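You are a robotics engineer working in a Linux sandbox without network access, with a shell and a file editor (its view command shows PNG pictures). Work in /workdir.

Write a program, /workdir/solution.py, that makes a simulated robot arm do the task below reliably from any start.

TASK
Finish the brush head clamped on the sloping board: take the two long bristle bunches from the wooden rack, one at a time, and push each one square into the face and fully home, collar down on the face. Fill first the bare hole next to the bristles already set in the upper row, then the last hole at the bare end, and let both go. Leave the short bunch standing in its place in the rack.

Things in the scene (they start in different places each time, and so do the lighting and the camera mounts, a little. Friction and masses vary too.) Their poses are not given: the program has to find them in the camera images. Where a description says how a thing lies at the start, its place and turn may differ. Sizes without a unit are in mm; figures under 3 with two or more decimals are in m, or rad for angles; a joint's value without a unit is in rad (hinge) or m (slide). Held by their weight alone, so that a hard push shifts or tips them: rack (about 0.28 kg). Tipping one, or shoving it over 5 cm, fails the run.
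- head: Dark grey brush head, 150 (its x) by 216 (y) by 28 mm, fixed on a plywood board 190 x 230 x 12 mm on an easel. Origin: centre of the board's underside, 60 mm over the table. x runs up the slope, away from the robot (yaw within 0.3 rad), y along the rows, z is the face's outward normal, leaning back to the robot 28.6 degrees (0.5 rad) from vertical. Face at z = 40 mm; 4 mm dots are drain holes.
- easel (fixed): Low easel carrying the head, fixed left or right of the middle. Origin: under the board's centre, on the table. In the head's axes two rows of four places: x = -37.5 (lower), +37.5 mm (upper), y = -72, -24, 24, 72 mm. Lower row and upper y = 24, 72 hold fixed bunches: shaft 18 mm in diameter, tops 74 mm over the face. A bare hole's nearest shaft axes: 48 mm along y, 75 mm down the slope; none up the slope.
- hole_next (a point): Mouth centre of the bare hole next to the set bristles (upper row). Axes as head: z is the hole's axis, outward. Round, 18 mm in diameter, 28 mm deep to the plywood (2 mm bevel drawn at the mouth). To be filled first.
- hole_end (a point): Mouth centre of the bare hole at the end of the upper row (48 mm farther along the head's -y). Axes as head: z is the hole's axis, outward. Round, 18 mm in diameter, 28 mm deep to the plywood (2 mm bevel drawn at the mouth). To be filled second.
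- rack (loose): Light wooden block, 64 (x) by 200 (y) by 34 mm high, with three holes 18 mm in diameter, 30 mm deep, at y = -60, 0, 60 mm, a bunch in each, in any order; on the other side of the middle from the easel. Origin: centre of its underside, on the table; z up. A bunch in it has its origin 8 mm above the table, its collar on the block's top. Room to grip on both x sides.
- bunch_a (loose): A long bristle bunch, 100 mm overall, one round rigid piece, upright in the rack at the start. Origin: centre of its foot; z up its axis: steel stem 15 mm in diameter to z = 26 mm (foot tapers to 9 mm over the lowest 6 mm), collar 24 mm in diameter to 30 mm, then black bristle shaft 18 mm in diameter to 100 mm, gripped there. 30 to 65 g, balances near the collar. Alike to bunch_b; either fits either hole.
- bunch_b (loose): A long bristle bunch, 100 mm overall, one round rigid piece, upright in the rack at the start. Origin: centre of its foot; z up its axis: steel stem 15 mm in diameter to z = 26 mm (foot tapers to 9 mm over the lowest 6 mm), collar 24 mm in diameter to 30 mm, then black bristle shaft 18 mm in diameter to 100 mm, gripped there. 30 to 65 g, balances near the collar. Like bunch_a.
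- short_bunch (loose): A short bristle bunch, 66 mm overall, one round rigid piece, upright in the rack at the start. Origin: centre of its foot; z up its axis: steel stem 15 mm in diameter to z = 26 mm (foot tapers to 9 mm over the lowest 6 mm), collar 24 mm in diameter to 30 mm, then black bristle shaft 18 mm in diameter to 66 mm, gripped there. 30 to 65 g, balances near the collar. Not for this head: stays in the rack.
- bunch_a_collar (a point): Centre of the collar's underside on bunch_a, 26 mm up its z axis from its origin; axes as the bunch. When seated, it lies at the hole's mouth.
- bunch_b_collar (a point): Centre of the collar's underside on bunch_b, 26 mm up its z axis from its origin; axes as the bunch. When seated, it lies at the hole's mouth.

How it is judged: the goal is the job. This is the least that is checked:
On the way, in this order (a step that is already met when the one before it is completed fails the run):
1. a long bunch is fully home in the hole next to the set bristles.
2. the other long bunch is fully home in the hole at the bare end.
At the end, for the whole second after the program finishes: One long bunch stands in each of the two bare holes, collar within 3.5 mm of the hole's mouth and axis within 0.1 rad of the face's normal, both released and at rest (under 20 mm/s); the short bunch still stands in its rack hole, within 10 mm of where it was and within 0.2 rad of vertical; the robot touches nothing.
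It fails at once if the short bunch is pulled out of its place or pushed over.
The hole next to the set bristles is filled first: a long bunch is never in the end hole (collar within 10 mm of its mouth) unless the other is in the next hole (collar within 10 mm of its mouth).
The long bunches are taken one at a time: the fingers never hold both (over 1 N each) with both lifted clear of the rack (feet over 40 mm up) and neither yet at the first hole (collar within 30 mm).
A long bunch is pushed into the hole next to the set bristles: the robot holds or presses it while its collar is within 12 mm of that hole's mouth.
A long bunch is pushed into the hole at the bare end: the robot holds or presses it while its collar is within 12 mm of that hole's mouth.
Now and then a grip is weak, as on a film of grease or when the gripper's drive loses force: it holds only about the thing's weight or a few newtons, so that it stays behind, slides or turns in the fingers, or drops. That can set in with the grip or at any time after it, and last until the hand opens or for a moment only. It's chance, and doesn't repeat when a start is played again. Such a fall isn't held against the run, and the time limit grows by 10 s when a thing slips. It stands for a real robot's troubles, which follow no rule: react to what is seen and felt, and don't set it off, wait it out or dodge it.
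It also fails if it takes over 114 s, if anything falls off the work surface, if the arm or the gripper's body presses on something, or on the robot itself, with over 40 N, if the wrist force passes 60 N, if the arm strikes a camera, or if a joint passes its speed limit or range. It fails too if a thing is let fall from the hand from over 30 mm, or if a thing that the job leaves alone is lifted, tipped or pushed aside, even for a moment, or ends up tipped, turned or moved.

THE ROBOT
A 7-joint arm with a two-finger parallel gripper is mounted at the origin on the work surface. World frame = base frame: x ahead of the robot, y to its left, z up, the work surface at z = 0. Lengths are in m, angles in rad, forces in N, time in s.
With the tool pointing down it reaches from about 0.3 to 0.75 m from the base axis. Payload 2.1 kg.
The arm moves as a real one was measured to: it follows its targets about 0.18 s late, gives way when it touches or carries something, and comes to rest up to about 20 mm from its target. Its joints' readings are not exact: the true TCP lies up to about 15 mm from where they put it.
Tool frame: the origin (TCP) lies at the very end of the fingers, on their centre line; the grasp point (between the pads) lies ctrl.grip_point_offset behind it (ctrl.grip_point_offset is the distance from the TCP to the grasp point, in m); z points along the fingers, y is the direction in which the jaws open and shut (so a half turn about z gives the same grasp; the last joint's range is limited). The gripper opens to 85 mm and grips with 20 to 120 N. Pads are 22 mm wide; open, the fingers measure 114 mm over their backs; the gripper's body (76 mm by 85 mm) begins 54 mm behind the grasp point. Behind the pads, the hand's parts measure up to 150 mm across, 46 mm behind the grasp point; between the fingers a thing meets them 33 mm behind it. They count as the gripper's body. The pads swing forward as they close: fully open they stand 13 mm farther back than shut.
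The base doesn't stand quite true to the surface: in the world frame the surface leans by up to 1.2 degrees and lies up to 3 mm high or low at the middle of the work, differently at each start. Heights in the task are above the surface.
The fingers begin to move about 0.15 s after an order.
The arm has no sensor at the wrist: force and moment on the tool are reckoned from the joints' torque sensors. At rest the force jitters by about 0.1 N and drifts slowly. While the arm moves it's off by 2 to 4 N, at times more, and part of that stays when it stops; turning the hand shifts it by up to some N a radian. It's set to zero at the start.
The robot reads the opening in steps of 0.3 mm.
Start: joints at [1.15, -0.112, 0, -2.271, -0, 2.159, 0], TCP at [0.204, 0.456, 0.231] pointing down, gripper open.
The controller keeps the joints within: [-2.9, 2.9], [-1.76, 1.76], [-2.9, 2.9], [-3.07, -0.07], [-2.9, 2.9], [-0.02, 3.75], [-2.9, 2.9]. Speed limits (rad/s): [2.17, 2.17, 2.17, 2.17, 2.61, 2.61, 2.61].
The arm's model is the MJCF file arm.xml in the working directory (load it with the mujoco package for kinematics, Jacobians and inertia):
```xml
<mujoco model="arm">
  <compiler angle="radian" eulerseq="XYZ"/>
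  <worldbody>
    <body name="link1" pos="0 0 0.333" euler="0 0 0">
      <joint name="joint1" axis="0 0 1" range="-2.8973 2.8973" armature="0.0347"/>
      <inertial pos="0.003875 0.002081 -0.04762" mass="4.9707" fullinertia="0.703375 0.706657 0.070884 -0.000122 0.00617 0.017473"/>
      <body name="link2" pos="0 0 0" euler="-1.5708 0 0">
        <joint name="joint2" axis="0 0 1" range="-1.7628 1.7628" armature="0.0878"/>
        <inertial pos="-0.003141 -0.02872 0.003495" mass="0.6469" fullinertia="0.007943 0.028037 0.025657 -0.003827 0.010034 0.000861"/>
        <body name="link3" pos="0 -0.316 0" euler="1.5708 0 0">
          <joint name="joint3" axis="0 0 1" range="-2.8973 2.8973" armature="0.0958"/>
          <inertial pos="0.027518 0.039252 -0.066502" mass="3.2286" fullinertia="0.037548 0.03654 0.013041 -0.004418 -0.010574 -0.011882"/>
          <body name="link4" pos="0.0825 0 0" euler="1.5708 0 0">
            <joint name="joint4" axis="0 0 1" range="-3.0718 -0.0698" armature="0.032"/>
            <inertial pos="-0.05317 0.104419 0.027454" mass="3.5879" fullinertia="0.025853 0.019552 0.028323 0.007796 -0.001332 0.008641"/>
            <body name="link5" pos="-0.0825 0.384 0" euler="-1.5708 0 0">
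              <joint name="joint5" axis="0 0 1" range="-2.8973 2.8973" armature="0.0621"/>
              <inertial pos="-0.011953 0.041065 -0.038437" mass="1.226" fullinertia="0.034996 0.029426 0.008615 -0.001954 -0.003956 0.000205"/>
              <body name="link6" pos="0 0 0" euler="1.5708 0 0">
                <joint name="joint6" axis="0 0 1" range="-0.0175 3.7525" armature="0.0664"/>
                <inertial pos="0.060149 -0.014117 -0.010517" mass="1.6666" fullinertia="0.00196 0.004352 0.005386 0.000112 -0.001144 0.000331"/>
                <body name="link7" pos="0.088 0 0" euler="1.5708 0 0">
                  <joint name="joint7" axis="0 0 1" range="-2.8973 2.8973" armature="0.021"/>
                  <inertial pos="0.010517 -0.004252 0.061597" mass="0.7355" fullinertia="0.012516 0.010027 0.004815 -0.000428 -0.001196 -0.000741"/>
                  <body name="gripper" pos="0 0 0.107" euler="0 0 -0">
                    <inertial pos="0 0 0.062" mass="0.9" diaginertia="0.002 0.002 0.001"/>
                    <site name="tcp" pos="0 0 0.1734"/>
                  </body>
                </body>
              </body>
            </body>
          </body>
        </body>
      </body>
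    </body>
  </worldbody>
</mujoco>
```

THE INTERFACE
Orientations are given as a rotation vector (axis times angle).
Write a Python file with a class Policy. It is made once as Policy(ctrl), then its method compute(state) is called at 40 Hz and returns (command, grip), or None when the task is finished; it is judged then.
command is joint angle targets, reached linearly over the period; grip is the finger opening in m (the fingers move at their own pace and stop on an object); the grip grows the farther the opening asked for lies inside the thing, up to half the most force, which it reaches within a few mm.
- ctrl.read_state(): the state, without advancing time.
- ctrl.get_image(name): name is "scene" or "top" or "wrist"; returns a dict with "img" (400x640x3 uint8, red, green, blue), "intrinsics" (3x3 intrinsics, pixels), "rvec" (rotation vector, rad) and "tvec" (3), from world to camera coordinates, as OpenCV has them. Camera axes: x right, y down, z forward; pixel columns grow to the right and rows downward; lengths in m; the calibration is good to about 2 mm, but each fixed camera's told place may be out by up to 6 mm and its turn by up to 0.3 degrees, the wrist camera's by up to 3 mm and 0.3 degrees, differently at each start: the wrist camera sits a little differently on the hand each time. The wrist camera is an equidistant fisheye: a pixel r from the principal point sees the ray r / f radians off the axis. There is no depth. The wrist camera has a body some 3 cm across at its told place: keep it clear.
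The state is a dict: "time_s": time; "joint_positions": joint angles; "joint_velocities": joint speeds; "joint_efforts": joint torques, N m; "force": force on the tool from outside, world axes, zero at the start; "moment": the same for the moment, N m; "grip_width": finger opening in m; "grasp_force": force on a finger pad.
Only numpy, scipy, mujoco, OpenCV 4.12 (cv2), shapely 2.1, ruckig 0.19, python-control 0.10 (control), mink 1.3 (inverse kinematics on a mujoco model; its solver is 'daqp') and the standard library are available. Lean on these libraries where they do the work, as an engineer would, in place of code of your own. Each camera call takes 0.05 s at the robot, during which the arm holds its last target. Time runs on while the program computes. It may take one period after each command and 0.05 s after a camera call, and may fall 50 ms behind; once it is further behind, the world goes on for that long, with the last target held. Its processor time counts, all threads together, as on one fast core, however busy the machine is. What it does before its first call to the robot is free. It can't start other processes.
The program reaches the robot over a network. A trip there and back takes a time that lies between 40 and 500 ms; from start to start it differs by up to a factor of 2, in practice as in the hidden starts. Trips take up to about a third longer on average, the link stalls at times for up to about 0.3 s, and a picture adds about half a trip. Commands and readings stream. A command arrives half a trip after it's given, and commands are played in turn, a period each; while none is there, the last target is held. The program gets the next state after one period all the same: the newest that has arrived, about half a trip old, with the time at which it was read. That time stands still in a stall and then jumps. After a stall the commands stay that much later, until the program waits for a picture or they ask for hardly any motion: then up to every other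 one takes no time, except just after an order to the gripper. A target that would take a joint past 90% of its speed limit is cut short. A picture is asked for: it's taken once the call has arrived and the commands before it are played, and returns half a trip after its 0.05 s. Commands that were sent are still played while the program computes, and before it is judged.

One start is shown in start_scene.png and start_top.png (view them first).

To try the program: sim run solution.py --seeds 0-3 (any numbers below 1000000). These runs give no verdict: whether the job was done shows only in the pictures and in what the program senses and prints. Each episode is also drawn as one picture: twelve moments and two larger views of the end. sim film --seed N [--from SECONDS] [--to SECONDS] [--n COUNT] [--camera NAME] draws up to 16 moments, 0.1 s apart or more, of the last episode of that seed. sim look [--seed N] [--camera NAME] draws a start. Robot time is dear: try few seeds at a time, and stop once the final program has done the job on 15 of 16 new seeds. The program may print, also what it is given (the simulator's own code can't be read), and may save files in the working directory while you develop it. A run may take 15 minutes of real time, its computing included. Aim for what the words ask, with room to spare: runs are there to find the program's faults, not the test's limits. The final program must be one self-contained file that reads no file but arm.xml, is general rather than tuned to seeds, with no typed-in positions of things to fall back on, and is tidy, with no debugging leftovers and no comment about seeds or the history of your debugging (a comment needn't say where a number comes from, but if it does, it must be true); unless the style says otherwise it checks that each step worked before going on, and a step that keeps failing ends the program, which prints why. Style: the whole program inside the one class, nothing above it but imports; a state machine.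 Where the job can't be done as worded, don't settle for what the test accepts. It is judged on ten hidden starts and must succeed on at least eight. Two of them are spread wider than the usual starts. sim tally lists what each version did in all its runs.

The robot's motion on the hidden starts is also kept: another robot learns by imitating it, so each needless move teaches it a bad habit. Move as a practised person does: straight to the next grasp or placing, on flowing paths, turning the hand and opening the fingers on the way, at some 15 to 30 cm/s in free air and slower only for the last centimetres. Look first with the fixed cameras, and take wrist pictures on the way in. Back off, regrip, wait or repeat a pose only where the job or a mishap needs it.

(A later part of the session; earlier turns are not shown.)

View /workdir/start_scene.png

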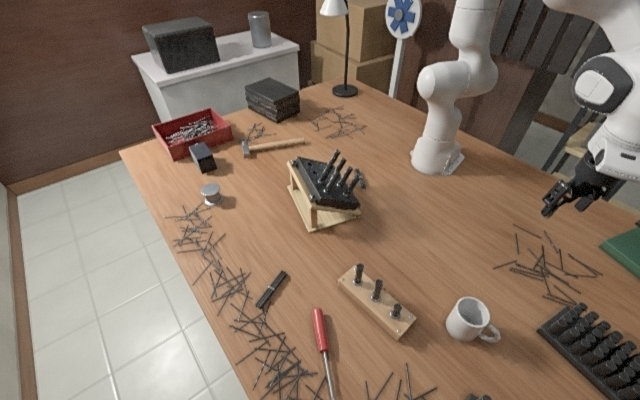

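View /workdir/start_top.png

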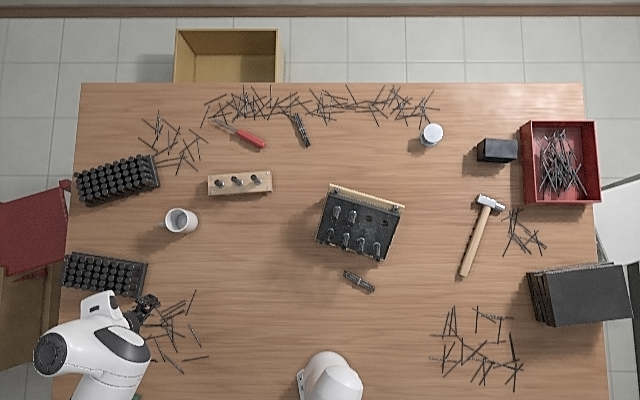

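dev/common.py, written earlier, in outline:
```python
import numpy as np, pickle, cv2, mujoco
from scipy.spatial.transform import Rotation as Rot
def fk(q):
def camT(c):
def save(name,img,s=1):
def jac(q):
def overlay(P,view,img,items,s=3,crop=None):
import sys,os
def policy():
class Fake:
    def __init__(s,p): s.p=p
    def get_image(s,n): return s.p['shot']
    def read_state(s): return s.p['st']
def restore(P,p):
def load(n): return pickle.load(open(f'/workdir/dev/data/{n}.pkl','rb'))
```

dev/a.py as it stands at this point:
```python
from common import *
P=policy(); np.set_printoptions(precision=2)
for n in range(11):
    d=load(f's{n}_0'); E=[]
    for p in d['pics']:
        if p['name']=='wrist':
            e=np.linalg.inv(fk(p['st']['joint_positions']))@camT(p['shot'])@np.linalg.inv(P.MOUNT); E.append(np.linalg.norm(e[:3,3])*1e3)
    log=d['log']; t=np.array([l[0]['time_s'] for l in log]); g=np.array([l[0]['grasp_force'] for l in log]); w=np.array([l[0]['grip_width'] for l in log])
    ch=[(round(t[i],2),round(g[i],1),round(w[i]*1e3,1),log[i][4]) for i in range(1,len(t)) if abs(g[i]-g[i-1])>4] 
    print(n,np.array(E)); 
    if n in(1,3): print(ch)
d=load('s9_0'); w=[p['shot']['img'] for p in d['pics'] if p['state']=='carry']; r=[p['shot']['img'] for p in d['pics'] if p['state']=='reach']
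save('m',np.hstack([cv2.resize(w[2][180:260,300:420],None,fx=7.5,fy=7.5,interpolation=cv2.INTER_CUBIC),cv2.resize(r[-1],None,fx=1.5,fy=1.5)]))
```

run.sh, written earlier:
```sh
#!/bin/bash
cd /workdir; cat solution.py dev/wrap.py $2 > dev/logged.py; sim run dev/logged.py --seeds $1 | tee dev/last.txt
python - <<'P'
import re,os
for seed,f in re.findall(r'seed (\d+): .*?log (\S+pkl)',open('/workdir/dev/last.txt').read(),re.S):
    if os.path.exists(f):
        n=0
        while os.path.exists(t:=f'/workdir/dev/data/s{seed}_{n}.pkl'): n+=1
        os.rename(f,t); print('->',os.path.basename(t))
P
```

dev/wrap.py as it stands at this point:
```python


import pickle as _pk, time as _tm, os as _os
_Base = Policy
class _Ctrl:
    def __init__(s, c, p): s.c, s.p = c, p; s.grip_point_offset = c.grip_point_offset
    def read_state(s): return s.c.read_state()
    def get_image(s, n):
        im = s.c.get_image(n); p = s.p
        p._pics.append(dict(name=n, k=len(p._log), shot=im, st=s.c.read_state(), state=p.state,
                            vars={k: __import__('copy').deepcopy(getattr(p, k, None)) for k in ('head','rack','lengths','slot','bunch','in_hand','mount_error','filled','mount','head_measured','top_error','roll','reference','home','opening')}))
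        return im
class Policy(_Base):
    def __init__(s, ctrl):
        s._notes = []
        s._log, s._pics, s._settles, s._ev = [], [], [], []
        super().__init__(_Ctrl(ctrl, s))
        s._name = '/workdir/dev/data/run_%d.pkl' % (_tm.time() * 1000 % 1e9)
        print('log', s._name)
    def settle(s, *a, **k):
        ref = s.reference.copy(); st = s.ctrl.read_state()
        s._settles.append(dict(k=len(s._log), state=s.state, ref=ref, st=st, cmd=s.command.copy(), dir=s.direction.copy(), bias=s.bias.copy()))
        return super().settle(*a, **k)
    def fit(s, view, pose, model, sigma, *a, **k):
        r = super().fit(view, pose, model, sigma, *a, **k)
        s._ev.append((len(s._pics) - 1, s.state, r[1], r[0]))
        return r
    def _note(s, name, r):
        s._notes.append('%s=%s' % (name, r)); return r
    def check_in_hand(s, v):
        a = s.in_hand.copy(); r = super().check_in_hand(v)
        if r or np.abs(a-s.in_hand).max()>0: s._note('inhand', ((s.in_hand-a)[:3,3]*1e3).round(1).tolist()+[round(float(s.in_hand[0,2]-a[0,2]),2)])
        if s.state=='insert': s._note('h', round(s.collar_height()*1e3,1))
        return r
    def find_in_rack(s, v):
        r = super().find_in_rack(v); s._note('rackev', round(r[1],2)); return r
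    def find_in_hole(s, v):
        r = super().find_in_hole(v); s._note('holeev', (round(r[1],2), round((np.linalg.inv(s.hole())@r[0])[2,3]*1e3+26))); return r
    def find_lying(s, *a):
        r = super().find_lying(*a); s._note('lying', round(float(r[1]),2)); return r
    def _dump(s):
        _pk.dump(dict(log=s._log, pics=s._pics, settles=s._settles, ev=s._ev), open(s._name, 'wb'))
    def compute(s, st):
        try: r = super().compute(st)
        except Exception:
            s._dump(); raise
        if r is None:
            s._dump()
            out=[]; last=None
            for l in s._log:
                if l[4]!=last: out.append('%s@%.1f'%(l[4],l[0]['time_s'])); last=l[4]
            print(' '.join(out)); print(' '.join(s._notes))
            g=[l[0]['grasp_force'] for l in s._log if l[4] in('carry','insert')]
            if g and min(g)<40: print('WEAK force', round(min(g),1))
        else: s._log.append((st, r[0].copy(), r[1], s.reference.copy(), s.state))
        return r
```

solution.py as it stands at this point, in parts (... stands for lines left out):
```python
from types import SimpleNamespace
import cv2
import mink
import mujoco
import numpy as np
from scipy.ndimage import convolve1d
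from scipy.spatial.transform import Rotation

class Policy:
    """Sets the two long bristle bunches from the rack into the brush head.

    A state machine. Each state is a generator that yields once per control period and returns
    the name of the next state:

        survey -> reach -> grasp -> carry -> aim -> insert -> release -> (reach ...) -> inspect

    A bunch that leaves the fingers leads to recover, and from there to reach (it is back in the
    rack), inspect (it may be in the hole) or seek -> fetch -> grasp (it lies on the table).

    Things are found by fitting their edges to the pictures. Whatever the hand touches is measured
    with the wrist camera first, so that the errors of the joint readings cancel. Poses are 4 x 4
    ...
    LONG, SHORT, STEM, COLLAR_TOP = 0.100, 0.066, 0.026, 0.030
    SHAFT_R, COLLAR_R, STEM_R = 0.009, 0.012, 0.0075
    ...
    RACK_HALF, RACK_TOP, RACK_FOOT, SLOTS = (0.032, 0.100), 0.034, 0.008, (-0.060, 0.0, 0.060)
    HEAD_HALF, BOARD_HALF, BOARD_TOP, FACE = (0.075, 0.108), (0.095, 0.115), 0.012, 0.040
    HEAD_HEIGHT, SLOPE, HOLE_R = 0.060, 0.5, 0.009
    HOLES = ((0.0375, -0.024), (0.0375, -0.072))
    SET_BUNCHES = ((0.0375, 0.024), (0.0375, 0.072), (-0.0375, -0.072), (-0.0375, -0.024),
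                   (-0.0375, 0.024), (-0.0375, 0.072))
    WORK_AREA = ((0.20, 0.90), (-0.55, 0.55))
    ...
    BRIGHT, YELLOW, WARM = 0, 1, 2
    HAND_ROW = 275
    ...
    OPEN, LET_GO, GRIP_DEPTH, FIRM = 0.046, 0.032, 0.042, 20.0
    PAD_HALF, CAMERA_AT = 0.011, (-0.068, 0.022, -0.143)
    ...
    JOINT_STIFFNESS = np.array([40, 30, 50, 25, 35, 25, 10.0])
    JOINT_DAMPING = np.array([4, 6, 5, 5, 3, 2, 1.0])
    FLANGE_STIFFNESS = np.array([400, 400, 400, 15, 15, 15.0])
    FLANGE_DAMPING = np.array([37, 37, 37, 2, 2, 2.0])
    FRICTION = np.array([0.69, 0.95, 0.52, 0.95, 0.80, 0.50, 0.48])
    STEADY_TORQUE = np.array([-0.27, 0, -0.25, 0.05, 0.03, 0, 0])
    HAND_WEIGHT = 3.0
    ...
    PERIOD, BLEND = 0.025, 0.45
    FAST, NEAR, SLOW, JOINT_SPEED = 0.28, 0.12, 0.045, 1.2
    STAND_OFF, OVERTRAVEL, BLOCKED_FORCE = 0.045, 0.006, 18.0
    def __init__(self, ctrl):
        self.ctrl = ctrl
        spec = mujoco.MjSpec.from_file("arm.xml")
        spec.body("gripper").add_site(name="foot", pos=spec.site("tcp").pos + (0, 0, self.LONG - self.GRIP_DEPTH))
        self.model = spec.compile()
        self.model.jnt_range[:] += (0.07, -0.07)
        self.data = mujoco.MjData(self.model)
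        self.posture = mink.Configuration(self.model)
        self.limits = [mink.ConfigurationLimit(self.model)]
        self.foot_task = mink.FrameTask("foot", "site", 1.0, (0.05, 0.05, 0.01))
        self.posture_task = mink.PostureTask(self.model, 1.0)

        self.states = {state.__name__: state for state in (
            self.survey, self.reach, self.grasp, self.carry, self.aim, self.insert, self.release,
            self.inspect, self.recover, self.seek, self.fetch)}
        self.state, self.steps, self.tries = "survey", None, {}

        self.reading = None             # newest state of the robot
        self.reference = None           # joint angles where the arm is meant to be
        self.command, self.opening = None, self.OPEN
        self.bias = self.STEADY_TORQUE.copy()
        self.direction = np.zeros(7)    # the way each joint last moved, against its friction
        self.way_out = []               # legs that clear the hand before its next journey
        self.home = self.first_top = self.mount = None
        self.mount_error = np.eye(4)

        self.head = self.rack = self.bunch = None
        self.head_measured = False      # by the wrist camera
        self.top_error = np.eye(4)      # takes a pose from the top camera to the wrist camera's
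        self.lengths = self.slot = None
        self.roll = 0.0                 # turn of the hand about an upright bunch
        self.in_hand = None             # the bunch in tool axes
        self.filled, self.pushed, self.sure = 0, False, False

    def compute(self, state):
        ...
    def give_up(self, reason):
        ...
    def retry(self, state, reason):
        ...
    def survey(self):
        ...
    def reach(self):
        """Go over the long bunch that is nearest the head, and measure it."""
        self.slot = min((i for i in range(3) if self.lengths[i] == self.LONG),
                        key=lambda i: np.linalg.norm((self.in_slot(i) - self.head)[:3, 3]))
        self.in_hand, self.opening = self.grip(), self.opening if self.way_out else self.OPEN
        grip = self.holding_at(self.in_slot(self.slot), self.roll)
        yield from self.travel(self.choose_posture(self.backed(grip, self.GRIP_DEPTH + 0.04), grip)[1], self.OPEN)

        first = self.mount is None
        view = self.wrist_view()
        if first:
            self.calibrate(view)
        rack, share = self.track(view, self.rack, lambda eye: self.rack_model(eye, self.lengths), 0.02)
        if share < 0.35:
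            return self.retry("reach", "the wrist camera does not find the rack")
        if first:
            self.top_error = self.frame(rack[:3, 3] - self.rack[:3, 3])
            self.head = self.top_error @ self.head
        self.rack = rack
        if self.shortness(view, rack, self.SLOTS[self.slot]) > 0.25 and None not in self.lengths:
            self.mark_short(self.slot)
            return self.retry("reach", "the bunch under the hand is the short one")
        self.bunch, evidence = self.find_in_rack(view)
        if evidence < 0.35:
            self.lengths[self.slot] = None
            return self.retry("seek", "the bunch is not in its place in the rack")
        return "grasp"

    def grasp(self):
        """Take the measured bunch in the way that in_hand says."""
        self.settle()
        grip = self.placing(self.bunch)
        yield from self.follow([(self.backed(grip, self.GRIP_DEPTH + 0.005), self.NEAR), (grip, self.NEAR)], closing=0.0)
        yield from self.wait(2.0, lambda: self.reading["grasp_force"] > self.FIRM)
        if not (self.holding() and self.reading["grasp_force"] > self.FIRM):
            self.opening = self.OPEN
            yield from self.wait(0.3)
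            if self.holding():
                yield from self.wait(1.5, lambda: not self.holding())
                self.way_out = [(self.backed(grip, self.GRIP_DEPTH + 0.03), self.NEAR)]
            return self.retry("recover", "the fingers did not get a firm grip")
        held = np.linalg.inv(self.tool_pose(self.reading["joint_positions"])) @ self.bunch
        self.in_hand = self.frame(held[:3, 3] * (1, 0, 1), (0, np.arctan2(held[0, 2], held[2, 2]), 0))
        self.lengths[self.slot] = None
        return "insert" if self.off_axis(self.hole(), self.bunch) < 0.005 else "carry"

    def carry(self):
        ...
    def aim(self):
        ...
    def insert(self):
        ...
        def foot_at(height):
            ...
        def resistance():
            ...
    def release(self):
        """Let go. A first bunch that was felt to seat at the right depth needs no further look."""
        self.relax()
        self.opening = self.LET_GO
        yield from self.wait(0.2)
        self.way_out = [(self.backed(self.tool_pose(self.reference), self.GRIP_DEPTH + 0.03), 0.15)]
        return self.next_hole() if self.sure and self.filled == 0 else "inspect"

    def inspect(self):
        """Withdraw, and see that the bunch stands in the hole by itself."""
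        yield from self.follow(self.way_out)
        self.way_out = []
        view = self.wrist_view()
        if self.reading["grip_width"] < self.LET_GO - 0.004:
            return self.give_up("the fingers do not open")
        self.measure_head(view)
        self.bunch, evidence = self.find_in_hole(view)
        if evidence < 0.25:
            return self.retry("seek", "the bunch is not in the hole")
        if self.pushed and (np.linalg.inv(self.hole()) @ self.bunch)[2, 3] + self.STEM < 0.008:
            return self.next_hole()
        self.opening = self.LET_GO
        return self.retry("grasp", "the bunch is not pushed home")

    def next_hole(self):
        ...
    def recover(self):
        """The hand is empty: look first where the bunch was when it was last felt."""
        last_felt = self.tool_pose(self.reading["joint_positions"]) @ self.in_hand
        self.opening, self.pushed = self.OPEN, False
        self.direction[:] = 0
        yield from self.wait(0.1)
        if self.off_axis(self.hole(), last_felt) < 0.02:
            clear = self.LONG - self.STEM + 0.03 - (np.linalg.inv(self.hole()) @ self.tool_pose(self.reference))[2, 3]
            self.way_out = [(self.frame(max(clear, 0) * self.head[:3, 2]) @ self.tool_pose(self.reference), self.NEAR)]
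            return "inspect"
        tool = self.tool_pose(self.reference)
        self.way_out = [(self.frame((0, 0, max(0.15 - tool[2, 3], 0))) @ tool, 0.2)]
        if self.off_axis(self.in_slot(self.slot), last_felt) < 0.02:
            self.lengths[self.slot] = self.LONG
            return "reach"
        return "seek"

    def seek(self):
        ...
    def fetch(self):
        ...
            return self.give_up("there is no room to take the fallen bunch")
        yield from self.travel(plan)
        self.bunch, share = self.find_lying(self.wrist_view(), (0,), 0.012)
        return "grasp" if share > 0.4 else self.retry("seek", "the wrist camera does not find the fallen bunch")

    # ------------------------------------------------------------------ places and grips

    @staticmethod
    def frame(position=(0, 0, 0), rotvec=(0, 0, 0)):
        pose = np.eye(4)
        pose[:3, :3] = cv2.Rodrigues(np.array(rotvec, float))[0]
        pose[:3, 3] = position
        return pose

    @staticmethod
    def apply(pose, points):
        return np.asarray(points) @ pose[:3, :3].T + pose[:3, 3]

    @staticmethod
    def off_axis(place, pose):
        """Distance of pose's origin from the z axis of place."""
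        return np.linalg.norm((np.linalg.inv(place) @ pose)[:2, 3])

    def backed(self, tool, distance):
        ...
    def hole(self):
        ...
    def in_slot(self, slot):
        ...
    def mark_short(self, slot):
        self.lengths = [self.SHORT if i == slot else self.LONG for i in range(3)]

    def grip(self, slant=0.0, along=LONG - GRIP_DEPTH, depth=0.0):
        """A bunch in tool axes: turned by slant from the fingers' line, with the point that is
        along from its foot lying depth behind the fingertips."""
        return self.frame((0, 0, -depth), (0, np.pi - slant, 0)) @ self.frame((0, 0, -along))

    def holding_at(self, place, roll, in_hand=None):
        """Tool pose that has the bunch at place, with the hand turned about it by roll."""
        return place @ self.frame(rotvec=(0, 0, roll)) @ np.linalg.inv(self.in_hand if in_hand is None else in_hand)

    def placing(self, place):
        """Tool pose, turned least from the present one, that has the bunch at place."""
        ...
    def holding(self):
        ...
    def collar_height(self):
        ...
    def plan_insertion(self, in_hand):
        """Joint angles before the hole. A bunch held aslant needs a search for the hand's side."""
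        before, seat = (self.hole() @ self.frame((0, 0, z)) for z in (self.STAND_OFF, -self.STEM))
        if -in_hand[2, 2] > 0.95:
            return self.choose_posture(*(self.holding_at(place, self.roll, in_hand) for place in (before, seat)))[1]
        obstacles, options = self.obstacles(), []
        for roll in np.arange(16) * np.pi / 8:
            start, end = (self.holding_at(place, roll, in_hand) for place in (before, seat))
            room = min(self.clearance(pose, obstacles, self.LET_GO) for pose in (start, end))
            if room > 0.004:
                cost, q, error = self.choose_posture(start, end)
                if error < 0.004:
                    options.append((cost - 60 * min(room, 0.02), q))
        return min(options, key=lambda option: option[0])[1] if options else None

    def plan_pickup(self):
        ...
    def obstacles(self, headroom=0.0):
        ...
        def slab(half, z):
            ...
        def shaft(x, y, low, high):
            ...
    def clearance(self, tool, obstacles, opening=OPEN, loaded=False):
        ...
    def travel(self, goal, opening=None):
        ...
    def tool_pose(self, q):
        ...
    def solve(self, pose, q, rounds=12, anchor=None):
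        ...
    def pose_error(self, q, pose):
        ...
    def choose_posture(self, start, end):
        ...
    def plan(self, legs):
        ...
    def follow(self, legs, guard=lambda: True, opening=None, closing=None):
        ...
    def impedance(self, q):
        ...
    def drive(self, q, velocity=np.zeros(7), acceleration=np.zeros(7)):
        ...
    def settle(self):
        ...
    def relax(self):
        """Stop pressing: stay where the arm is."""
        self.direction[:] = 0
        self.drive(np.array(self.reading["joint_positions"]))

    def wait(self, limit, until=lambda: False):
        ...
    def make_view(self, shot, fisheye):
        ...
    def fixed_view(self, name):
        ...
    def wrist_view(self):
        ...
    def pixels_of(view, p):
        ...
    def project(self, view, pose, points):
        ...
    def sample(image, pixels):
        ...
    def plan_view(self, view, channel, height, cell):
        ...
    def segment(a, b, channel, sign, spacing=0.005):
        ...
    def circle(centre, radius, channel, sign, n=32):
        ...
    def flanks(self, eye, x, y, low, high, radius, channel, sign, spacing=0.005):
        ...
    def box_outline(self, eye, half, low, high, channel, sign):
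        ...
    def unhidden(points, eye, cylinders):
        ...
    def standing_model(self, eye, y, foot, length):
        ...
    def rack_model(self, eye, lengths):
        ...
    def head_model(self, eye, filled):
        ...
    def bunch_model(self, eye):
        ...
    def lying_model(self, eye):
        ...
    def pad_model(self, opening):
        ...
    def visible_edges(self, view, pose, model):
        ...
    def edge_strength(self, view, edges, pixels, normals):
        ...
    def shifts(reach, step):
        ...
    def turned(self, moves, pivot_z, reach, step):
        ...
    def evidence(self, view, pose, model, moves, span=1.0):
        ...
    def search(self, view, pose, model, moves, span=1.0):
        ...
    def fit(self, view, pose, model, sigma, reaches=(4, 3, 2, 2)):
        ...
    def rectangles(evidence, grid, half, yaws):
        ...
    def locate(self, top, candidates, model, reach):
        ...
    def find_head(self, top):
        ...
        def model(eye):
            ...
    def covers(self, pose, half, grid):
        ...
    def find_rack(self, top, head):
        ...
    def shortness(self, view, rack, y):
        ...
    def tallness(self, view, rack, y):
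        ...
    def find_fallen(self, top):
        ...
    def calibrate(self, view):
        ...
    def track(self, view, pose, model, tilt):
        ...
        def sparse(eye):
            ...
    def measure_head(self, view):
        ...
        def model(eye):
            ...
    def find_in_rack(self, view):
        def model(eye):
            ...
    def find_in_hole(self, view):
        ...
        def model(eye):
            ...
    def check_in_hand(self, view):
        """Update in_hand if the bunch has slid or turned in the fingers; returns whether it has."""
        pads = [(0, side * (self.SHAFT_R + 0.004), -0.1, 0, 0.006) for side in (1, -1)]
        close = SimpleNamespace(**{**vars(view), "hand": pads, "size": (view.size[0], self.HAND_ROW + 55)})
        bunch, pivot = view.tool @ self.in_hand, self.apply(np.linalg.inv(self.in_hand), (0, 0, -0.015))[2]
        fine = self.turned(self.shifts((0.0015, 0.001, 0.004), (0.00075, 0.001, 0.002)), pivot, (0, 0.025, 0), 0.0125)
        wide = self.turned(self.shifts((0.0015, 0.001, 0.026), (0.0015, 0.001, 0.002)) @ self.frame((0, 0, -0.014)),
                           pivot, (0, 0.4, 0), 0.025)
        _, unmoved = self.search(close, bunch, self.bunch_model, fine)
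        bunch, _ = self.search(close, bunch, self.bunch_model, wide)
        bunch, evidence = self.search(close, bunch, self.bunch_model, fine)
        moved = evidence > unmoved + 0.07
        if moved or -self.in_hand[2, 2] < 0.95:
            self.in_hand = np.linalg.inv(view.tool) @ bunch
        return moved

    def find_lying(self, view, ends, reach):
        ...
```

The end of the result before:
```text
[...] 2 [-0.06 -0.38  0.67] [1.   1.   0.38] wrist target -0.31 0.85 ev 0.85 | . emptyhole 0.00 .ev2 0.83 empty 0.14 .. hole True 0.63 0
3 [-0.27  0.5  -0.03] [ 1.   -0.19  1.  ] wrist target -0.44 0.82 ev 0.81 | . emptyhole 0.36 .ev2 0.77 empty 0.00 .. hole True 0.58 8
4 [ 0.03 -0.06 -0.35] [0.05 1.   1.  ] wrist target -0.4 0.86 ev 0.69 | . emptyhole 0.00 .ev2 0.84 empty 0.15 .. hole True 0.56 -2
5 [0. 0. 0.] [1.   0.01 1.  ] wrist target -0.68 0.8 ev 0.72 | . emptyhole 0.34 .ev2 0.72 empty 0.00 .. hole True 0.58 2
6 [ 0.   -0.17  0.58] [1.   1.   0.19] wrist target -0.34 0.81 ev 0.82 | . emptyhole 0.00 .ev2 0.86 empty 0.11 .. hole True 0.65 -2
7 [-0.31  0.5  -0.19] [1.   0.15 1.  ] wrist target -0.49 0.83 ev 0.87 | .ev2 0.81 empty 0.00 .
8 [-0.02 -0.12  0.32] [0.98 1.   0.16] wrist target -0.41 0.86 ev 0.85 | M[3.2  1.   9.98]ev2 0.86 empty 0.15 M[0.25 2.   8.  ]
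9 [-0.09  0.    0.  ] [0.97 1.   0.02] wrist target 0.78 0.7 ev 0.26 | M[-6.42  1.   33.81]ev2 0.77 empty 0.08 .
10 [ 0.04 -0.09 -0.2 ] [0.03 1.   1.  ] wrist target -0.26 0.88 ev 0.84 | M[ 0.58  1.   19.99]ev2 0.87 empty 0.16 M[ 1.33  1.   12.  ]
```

```bash
cd /workdir; cat > dev/ed.py <<'E'
s=open('/workdir/solution.py').read()
def rep(a,b):
    global s
    assert s.count(a)==1,(s.count(a),a)
    s=s.replace(a,b)
def between(a,b,new):
    global s
    i=s.index(a); j=s.index(b,i); s=s[:i]+new+s[j:]
def done(): open('/workdir/solution.py','w').write(s)
E
cd dev; python - <<'E'
from ed import *
rep("self.in_hand, self.opening = self.grip(), self.opening if self.way_out else self.OPEN","self.in_hand = self.grip()")
between("        yield from self.wait(2.0, lambda: self.reading[\"grasp_force\"] > self.FIRM)","        held = np.linalg.inv(",'''        return "close"

    def close(self):
        """Feel whether the closing fingers have the bunch, and firmly."""
        yield from self.wait(2.0, lambda: self.reading["grip_width"] < 2 * self.SHAFT_R + 0.001)
        yield from self.wait(0.4, lambda: self.reading["grasp_force"] > self.FIRM)
        if not self.holding():
            return self.retry("recover", "the fingers missed the bunch")
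        if self.reading["grasp_force"] <= self.FIRM:
            self.opening = self.LET_GO
            yield from self.wait(1.5, lambda: not self.holding())
            self.opening = 0.0
            return self.retry("close", "the grip is weak")
''')
rep("self.grasp, self.carry,","self.grasp, self.close, self.carry,")
rep("reach -> grasp -> carry","reach -> grasp -> close -> carry")
rep("        self.direction[:] = 0\n        yield from self.wait(0.1)\n","        yield from self.wait(0.1)\n")
rep("        self.opening = self.LET_GO\n        return self.retry(\"grasp\"","        if not self.aslant(self.in_hand):\n            self.in_hand = self.grip()\n        return self.retry(\"grasp\"")
rep("if -in_hand[2, 2] > 0.95:","if not self.aslant(in_hand):")
rep("if moved or -self.in_hand[2, 2] < 0.95:","if moved or self.aslant(self.in_hand):")
rep("    def holding_at(",'''    @staticmethod
    def aslant(in_hand):
        return -in_hand[2, 2] < np.cos(0.5)

    def holding_at(''')
rep("if evidence < 0.25:\n            return self.retry(\"seek\", \"the bunch is not in the hole\")","if evidence < 0.43:\n            return self.retry(\"seek\", \"the bunch is not in the hole\")")
rep("+ self.STEM < 0.008:","+ self.STEM < 0.009:")
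rep("if evidence < 0.35:","if evidence < 0.4:")
done()
E
cd ..; dev/run.sh 9-14
```

```text
seed 9: ran (24.24 s, 0.51 s of it while the program computed)
  peaks (forces smoothed over 0.04 s; joint_speed as a share of its limit): {'wrist_N': 14.42, 'joint_speed': 0.35}
  printed:
    log /workdir/dev/data/run_217778433.pkl
    Both long bunches are home.
    reach@0.0 grasp@4.0 close@5.7 carry@6.2 insert@8.2 release@10.8 reach@11.6 grasp@13.8 close@15.5 carry@16.1 insert@18.2 release@20.6 inspect@21.3
    rackev=0.72 h=1.8 rackev=0.76 h=0.4 holeev=(0.56, 4)
seed 10: ran (25.07 s, 0.44 s of it while the program computed)
  peaks (forces smoothed over 0.04 s; joint_speed as a share of its limit): {'wrist_N': 13.09, 'joint_speed': 0.38}
  printed:
    log /workdir/dev/data/run_217778771.pkl
    Both long bunches are home.
    reach@0.0 grasp@2.6 close@4.2 carry@4.8 insert@7.4 release@10.1 reach@10.9 grasp@13.6 close@15.4 carry@15.9 insert@19.0 release@21.5 inspect@22.2
    rackev=0.82 h=2.3 rackev=0.84 h=2.5 holeev=(0.66, -2)
seed 11: ran (29.08 s, 0.23 s of it while the program computed)
  peaks (forces smoothed over 0.04 s; joint_speed as a share of its limit): {'wrist_N': 17.94, 'joint_speed': 0.47}
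  printed:
    log /workdir/dev/data/run_217778771.pkl
    Both long bunches are home.
    reach@0.0 grasp@3.7 close@5.8 carry@6.4 insert@9.5 release@12.2 reach@13.1 grasp@16.4 close@18.2 carry@19.1 insert@22.6 release@25.2 inspect@26.0
    rackev=0.87 h=2.9 rackev=0.88 h=5.2 holeev=(0.6, -2)
    WEAK force 3.6
seed 12: ran (26.48 s, 0.38 s of it while the program computed)
  peaks (forces smoothed over 0.04 s; joint_speed as a share of its limit): {'wrist_N': 15.47, 'joint_speed': 0.45}
  printed:
    log /workdir/dev/data/run_217779224.pkl
    Both long bunches are home.
    reach@0.0 grasp@4.3 close@6.0 carry@6.5 insert@8.9 release@11.3 inspect@12.2 reach@13.1 grasp@15.8 close@17.5 carry@18.0 insert@20.4 release@22.8 inspect@23.6
    rackev=0.78 h=4.8 holeev=(0.62, 6) rackev=0.78 h=6.6 holeev=(0.55, 8)
seed 13: ran (25.51 s, 0.33 s of it while the program computed)
  peaks (forces smoothed over 0.04 s; joint_speed as a share of its limit): {'wrist_N': 18.41, 'joint_speed': 0.36}
  printed:
    log /workdir/dev/data/run_217818133.pkl
    Both long bunches are home.
    reach@0.0 grasp@4.3 close@5.8 carry@6.4 insert@8.6 release@11.2 reach@11.9 grasp@14.4 close@16.2 carry@16.8 insert@19.1 release@21.5 inspect@22.5
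    rackev=0.74 h=1.8 rackev=0.77 h=2.4 holeev=(0.58, -2)
seed 14: ran (27.65 s, 0.5 s of it while the program computed)
  peaks (forces smoothed over 0.04 s; joint_speed as a share of its limit): {'wrist_N': 15.24, 'joint_speed': 0.23}
  printed:
    log /workdir/dev/data/run_217820985.pkl
    Both long bunches are home.
    reach@0.0 grasp@4.4 close@6.2 carry@6.8 insert@9.5 release@12.2 reach@13.1 grasp@16.0 close@17.9 carry@18.4 insert@21.2 release@23.8 inspect@24.6
    rackev=0.65 h=3.9 rackev=0.72 h=3.9 holeev=(0.56, 4)
seed 9 drawn, picture: /workdir/pics/film_20_9.png
seed 10 drawn, picture: /workdir/pics/film_20_10.png
seed 11 drawn, picture: /workdir/pics/film_20_11.png
seed 12 drawn, picture: /workdir/pics/film_20_12.png
seed 13 drawn, picture: /workdir/pics/film_20_13.png
seed 14 drawn, picture: /workdir/pics/film_20_14.png
6 run
-> s9_1.pkl
-> s10_1.pkl
-> s12_0.pkl
-> s13_0.pkl
-> s14_0.pkl
```

```bash
cd /workdir/dev; sed -i "s/(_tm.time() \* 1000 % 1e9)/int.from_bytes(_os.urandom(4), 'big')/" wrap.py; cat > a.py <<'E'
from common import *
P=policy(); np.set_printoptions(precision=1)
outs=[]
for name in ('s12_0','s14_0','s13_0'):
    d=load(name)
    for i,p in enumerate(d['pics']):
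        if p['state']=='aim':
            restore(P,p); v=P.wrist_view(); h0=P.head.copy(); P.measure_head(v); e=np.linalg.inv(h0)@P.head
            m=lambda e:P.head_model(e,P.filled)
            print(name,e[:3,3]*1e3,rv(e)*1e3,P.fit(v,P.head,m,(0,)*6,(2,))[1])
            outs.append(overlay(P,v,p['shot']['img'],[(P.head,m,(0,255,0))],3,(60,290,270,500)))
save('m',np.vstack([np.hstack(outs[::2]),np.hstack(outs[1::2])]))
E
python a.py
```

View /workdir/dev/m.png

```text
s12_0 [-5.   7.9 -0.9] [ 1.2 -5.4 23.7] 0.8047808764940239
s12_0 [-0.5  0.6 -0.1] [ 0.4 -0.3  1.4] 0.5989583333333334
s14_0 [ 0.   6.3 -2.9] [-2.6 -7.8 11.7] 0.8679245283018868
s14_0 [-0.5  0.4 -0. ] [ 0.1 -0.2  0.6] 0.7929292929292929
s13_0 [-2.9  7.5  2.8] [ 4.9  0.1 21.3] 0.8015873015873016
s13_0 [-0.4  0.2 -0.1] [ 0.4 -0.1  1.4] 0.6923076923076923
```

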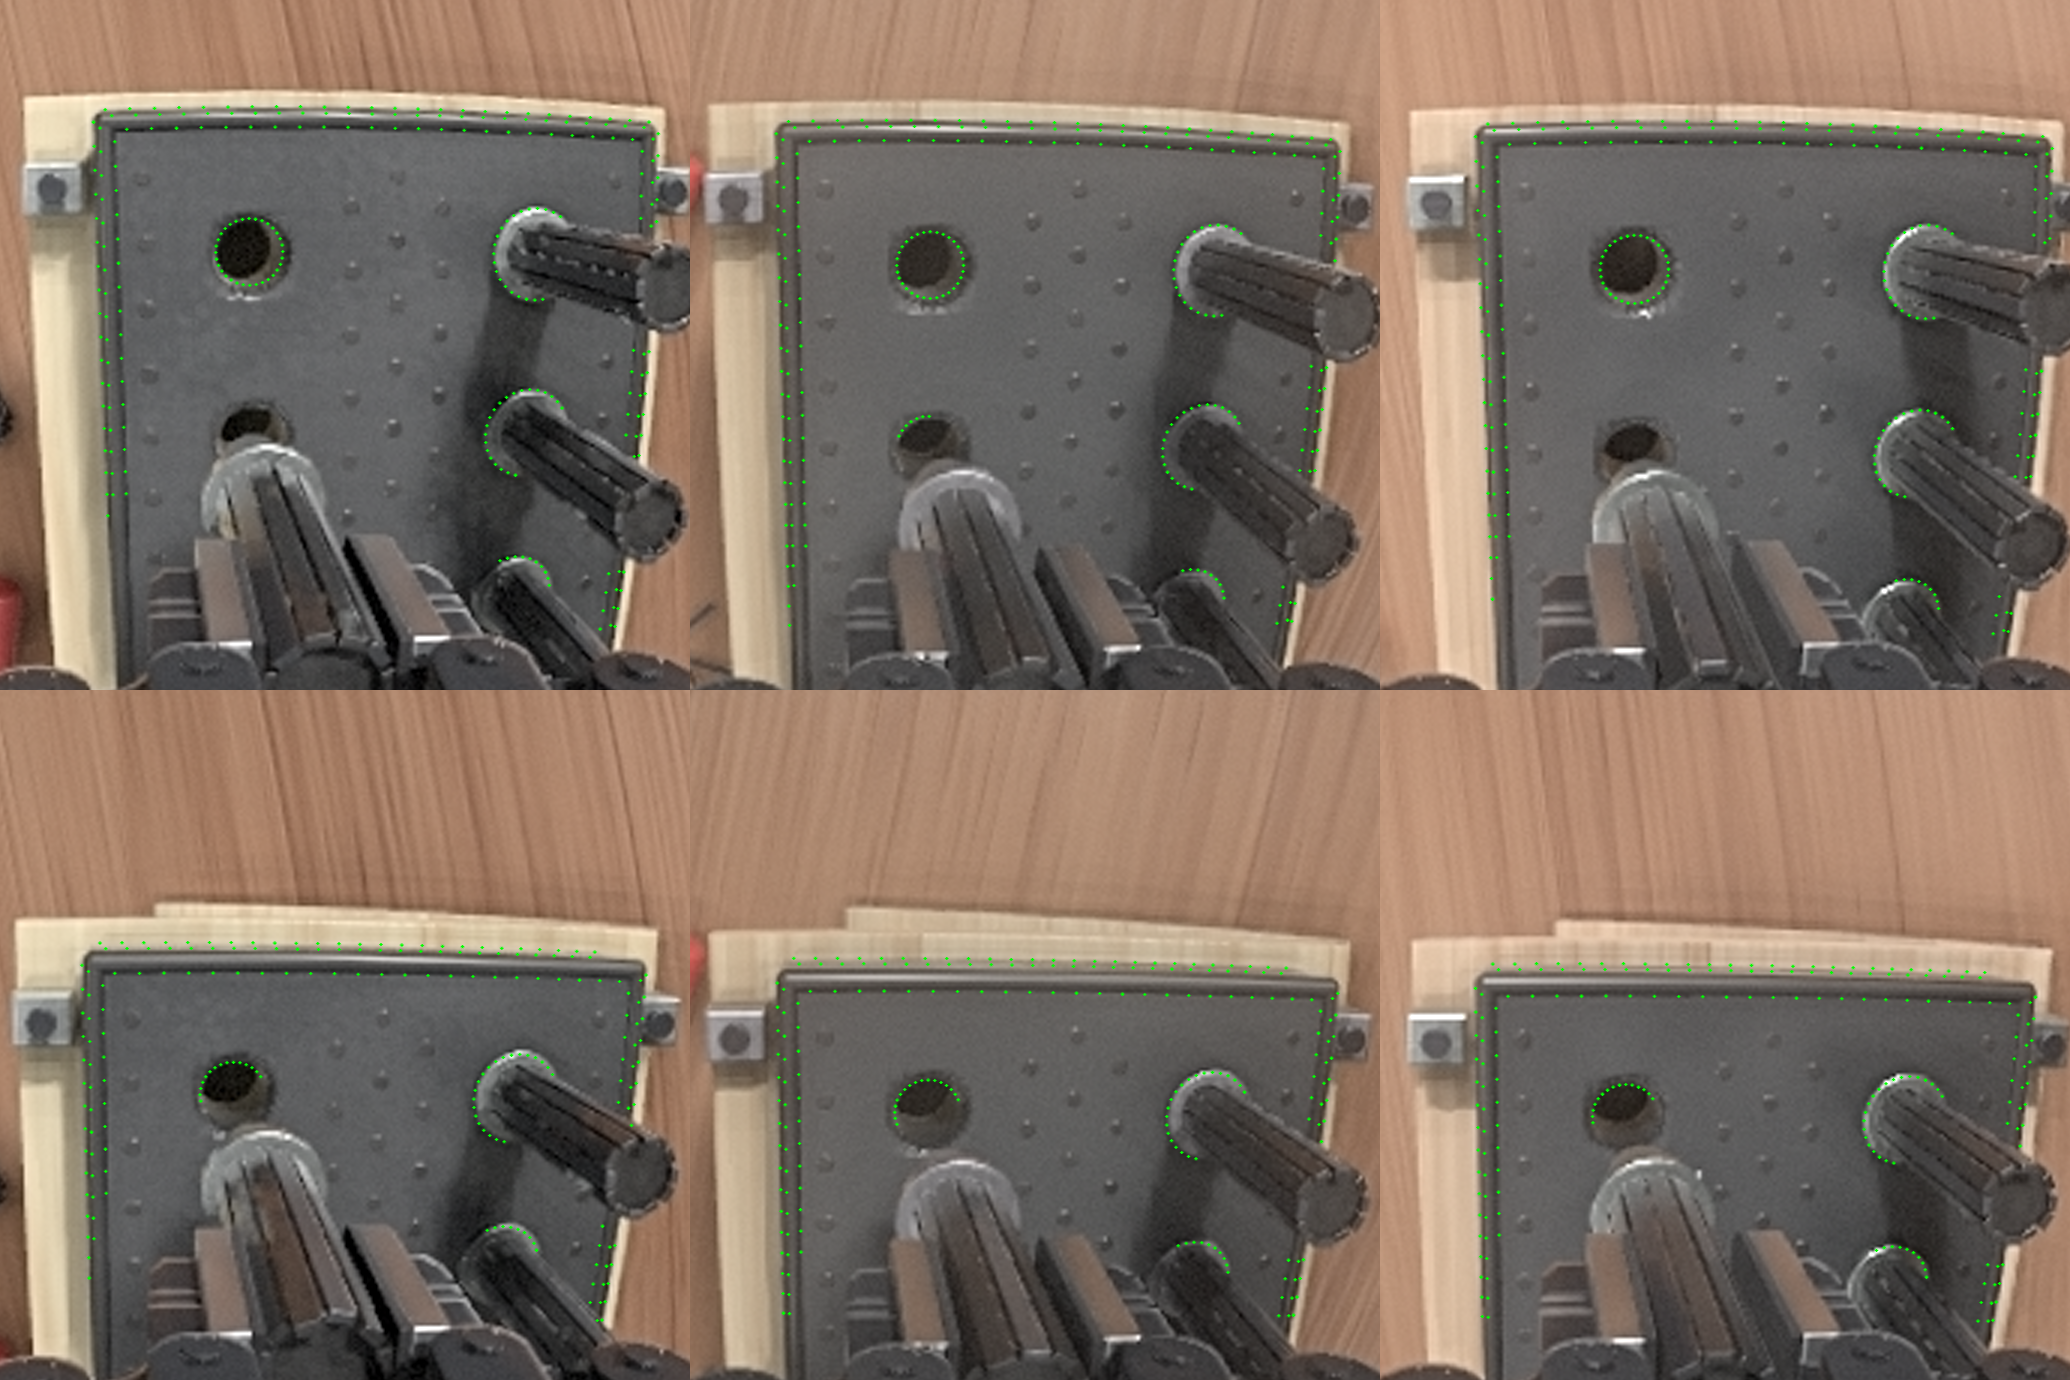

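```bash
cd /workdir/dev; cat > ev.py <<'E'
from common import *
import copy
P=policy(); np.set_printoptions(precision=1)
MOUNT=np.array([[-0.0005, 0.9637, 0.267, -0.0679], [-1, -0.0005, -0.0001, 0.022], [0, -0.267, 0.9637, -0.1429], [0, 0, 0, 1]])
names=[f's{n}_0' for n in (0,1,2,3,4,5,6,12,13,14)]+['s9_1','s10_1']
DD={n:load(n) for n in names}
def run(tag):
    L=[];R=[]
    for n,d in DD.items():
        head=None; rack=None
        for p in d['pics']:
            if p['name']!='wrist': continue
            restore(P,p); P.mount=MOUNT; P.mount_error=d['pics'][-1]['vars']['mount_error']; v=P.wrist_view()
            if p['state']=='reach':
                P.rack,sh=P.track(v,P.rack if rack is None else rack,lambda e:P.rack_model(e,P.lengths),.02); rack=P.rack; b=P.find_in_rack(v)[0]
                k=next(i for i in range(p['k'],len(d['log'])) if d['log'][i][4]=='carry'); ih=np.linalg.inv(fk(d['log'][k][0]['joint_positions']))@b; ih[1,3]=0
            if p['state']=='aim':
                P.in_hand=P.frame(ih[:3,3],(0,np.pi,0)); P.head_measured=head is not None
                if head is not None: P.head=head
                P.measure_head(v); head=P.head
            if p['state']=='insert':
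                P.head=head; c=P.apply(np.linalg.inv(P.hole())@fk(p['st']['joint_positions'])@ih,(0,0,.026))*1e3
                if not (n in('s1_0','s3_0') and P.filled==0): (L if head[1,3]>0 else R).append(c)
    L=np.array(L);R=np.array(R); print(tag,'left',L.mean(0),L.std(0),'right',R.mean(0),R.std(0)); return L,R
def mk(low=.04,near=True,board=False,tops=False,groove=True,o=.0006,warm=True):
    def hm(eye,filled):
        s=P; bunches=s.SET_BUNCHES+s.HOLES[:filled]; half=np.array(s.HEAD_HALF)
        E=[s.box_outline(eye,half+o,low,.04,0,1)]
        if warm: E+=[s.box_outline(eye,half-.001,low,.04,2,1)]
        if groove: E+=[s.box_outline(eye,half-.0045,.04,.04,0,-1)]
        for h in s.HOLES[filled:]:
            c=s.circle((*h,.038),.009,0,1,48) if near else s.circle((*h,.039),.0085,0,1)
            if near: c=c[(c[:,:2]-h)@(eye[:2]-h)>0]
            E.append(c)
        E+=[s.circle((*b,.044),.012,0,-1) for b in bunches]
        if tops: E+=[s.circle((*b,.112),.009,0,0) for b in bunches]
        E=np.vstack(E); E=E[s.unhidden(E[:,:3],eye,[(*b,.044,.111,.0085 if tops else .01) for b in bunches])]
        if board:
            B=np.r_[s.box_outline(eye,np.array(s.BOARD_HALF),.012,.012,0,-1)]
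            t=(.04-.012)/(eye[2]-.012); at=B[:,:2]+t*(eye[:2]-B[:,:2]); B=B[(np.abs(at)>half+.003).any(1)]
            E=np.r_[E,B[s.unhidden(B[:,:3],eye,[(*b,.044,.114,.01) for b in bunches])]]
        return E
    return hm
if __name__=='__main__':
    run('cur')
    for kw in [dict(),dict(near=False),dict(board=True),dict(board=True,tops=True),dict(board=True,groove=False),dict(board=True,o=.0003),dict(board=True,warm=False)]:
        P.head_model=mk(**kw); run(kw)
E
OMP_NUM_THREADS=1 python ev.py
```

```text
cur left [-0.4  0.2  3.3] [0.4 0.7 1.6] right [ 0.6 -0.1  2.5] [0.4 0.6 1.1]
{} left [-0.4  0.6  3.3] [0.4 0.7 1.6] right [ 0.6 -0.1  2.5] [0.4 0.6 1. ]
{'near': False} left [-0.4  0.7  3.3] [0.4 0.7 1.6] right [ 0.6 -0.1  2.5] [0.4 0.6 1.1]
{'board': True} left [-0.4  0.7  2.8] [0.4 0.6 1.5] right [ 0.7 -0.   2. ] [0.4 0.6 1. ]
{'board': True, 'tops': True} left [-0.4  0.7  2.3] [0.4 0.6 1.2] right [0.7 0.  2. ] [0.4 0.6 0.9]
{'board': True, 'groove': False} left [-0.5  0.8  2.7] [0.4 0.6 1.4] right [0.6 0.  1.8] [0.4 0.6 1. ]
{'board': True, 'o': 0.0003} left [-0.6  0.8  2.4] [0.4 0.6 1.4] right [ 0.7 -0.   1.7] [0.4 0.6 1.1]
{'board': True, 'warm': False} left [-0.3  0.5  2.8] [0.5 0.6 1.6] right [ 0.7 -0.   2. ] [0.4 0.6 1.1]
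```

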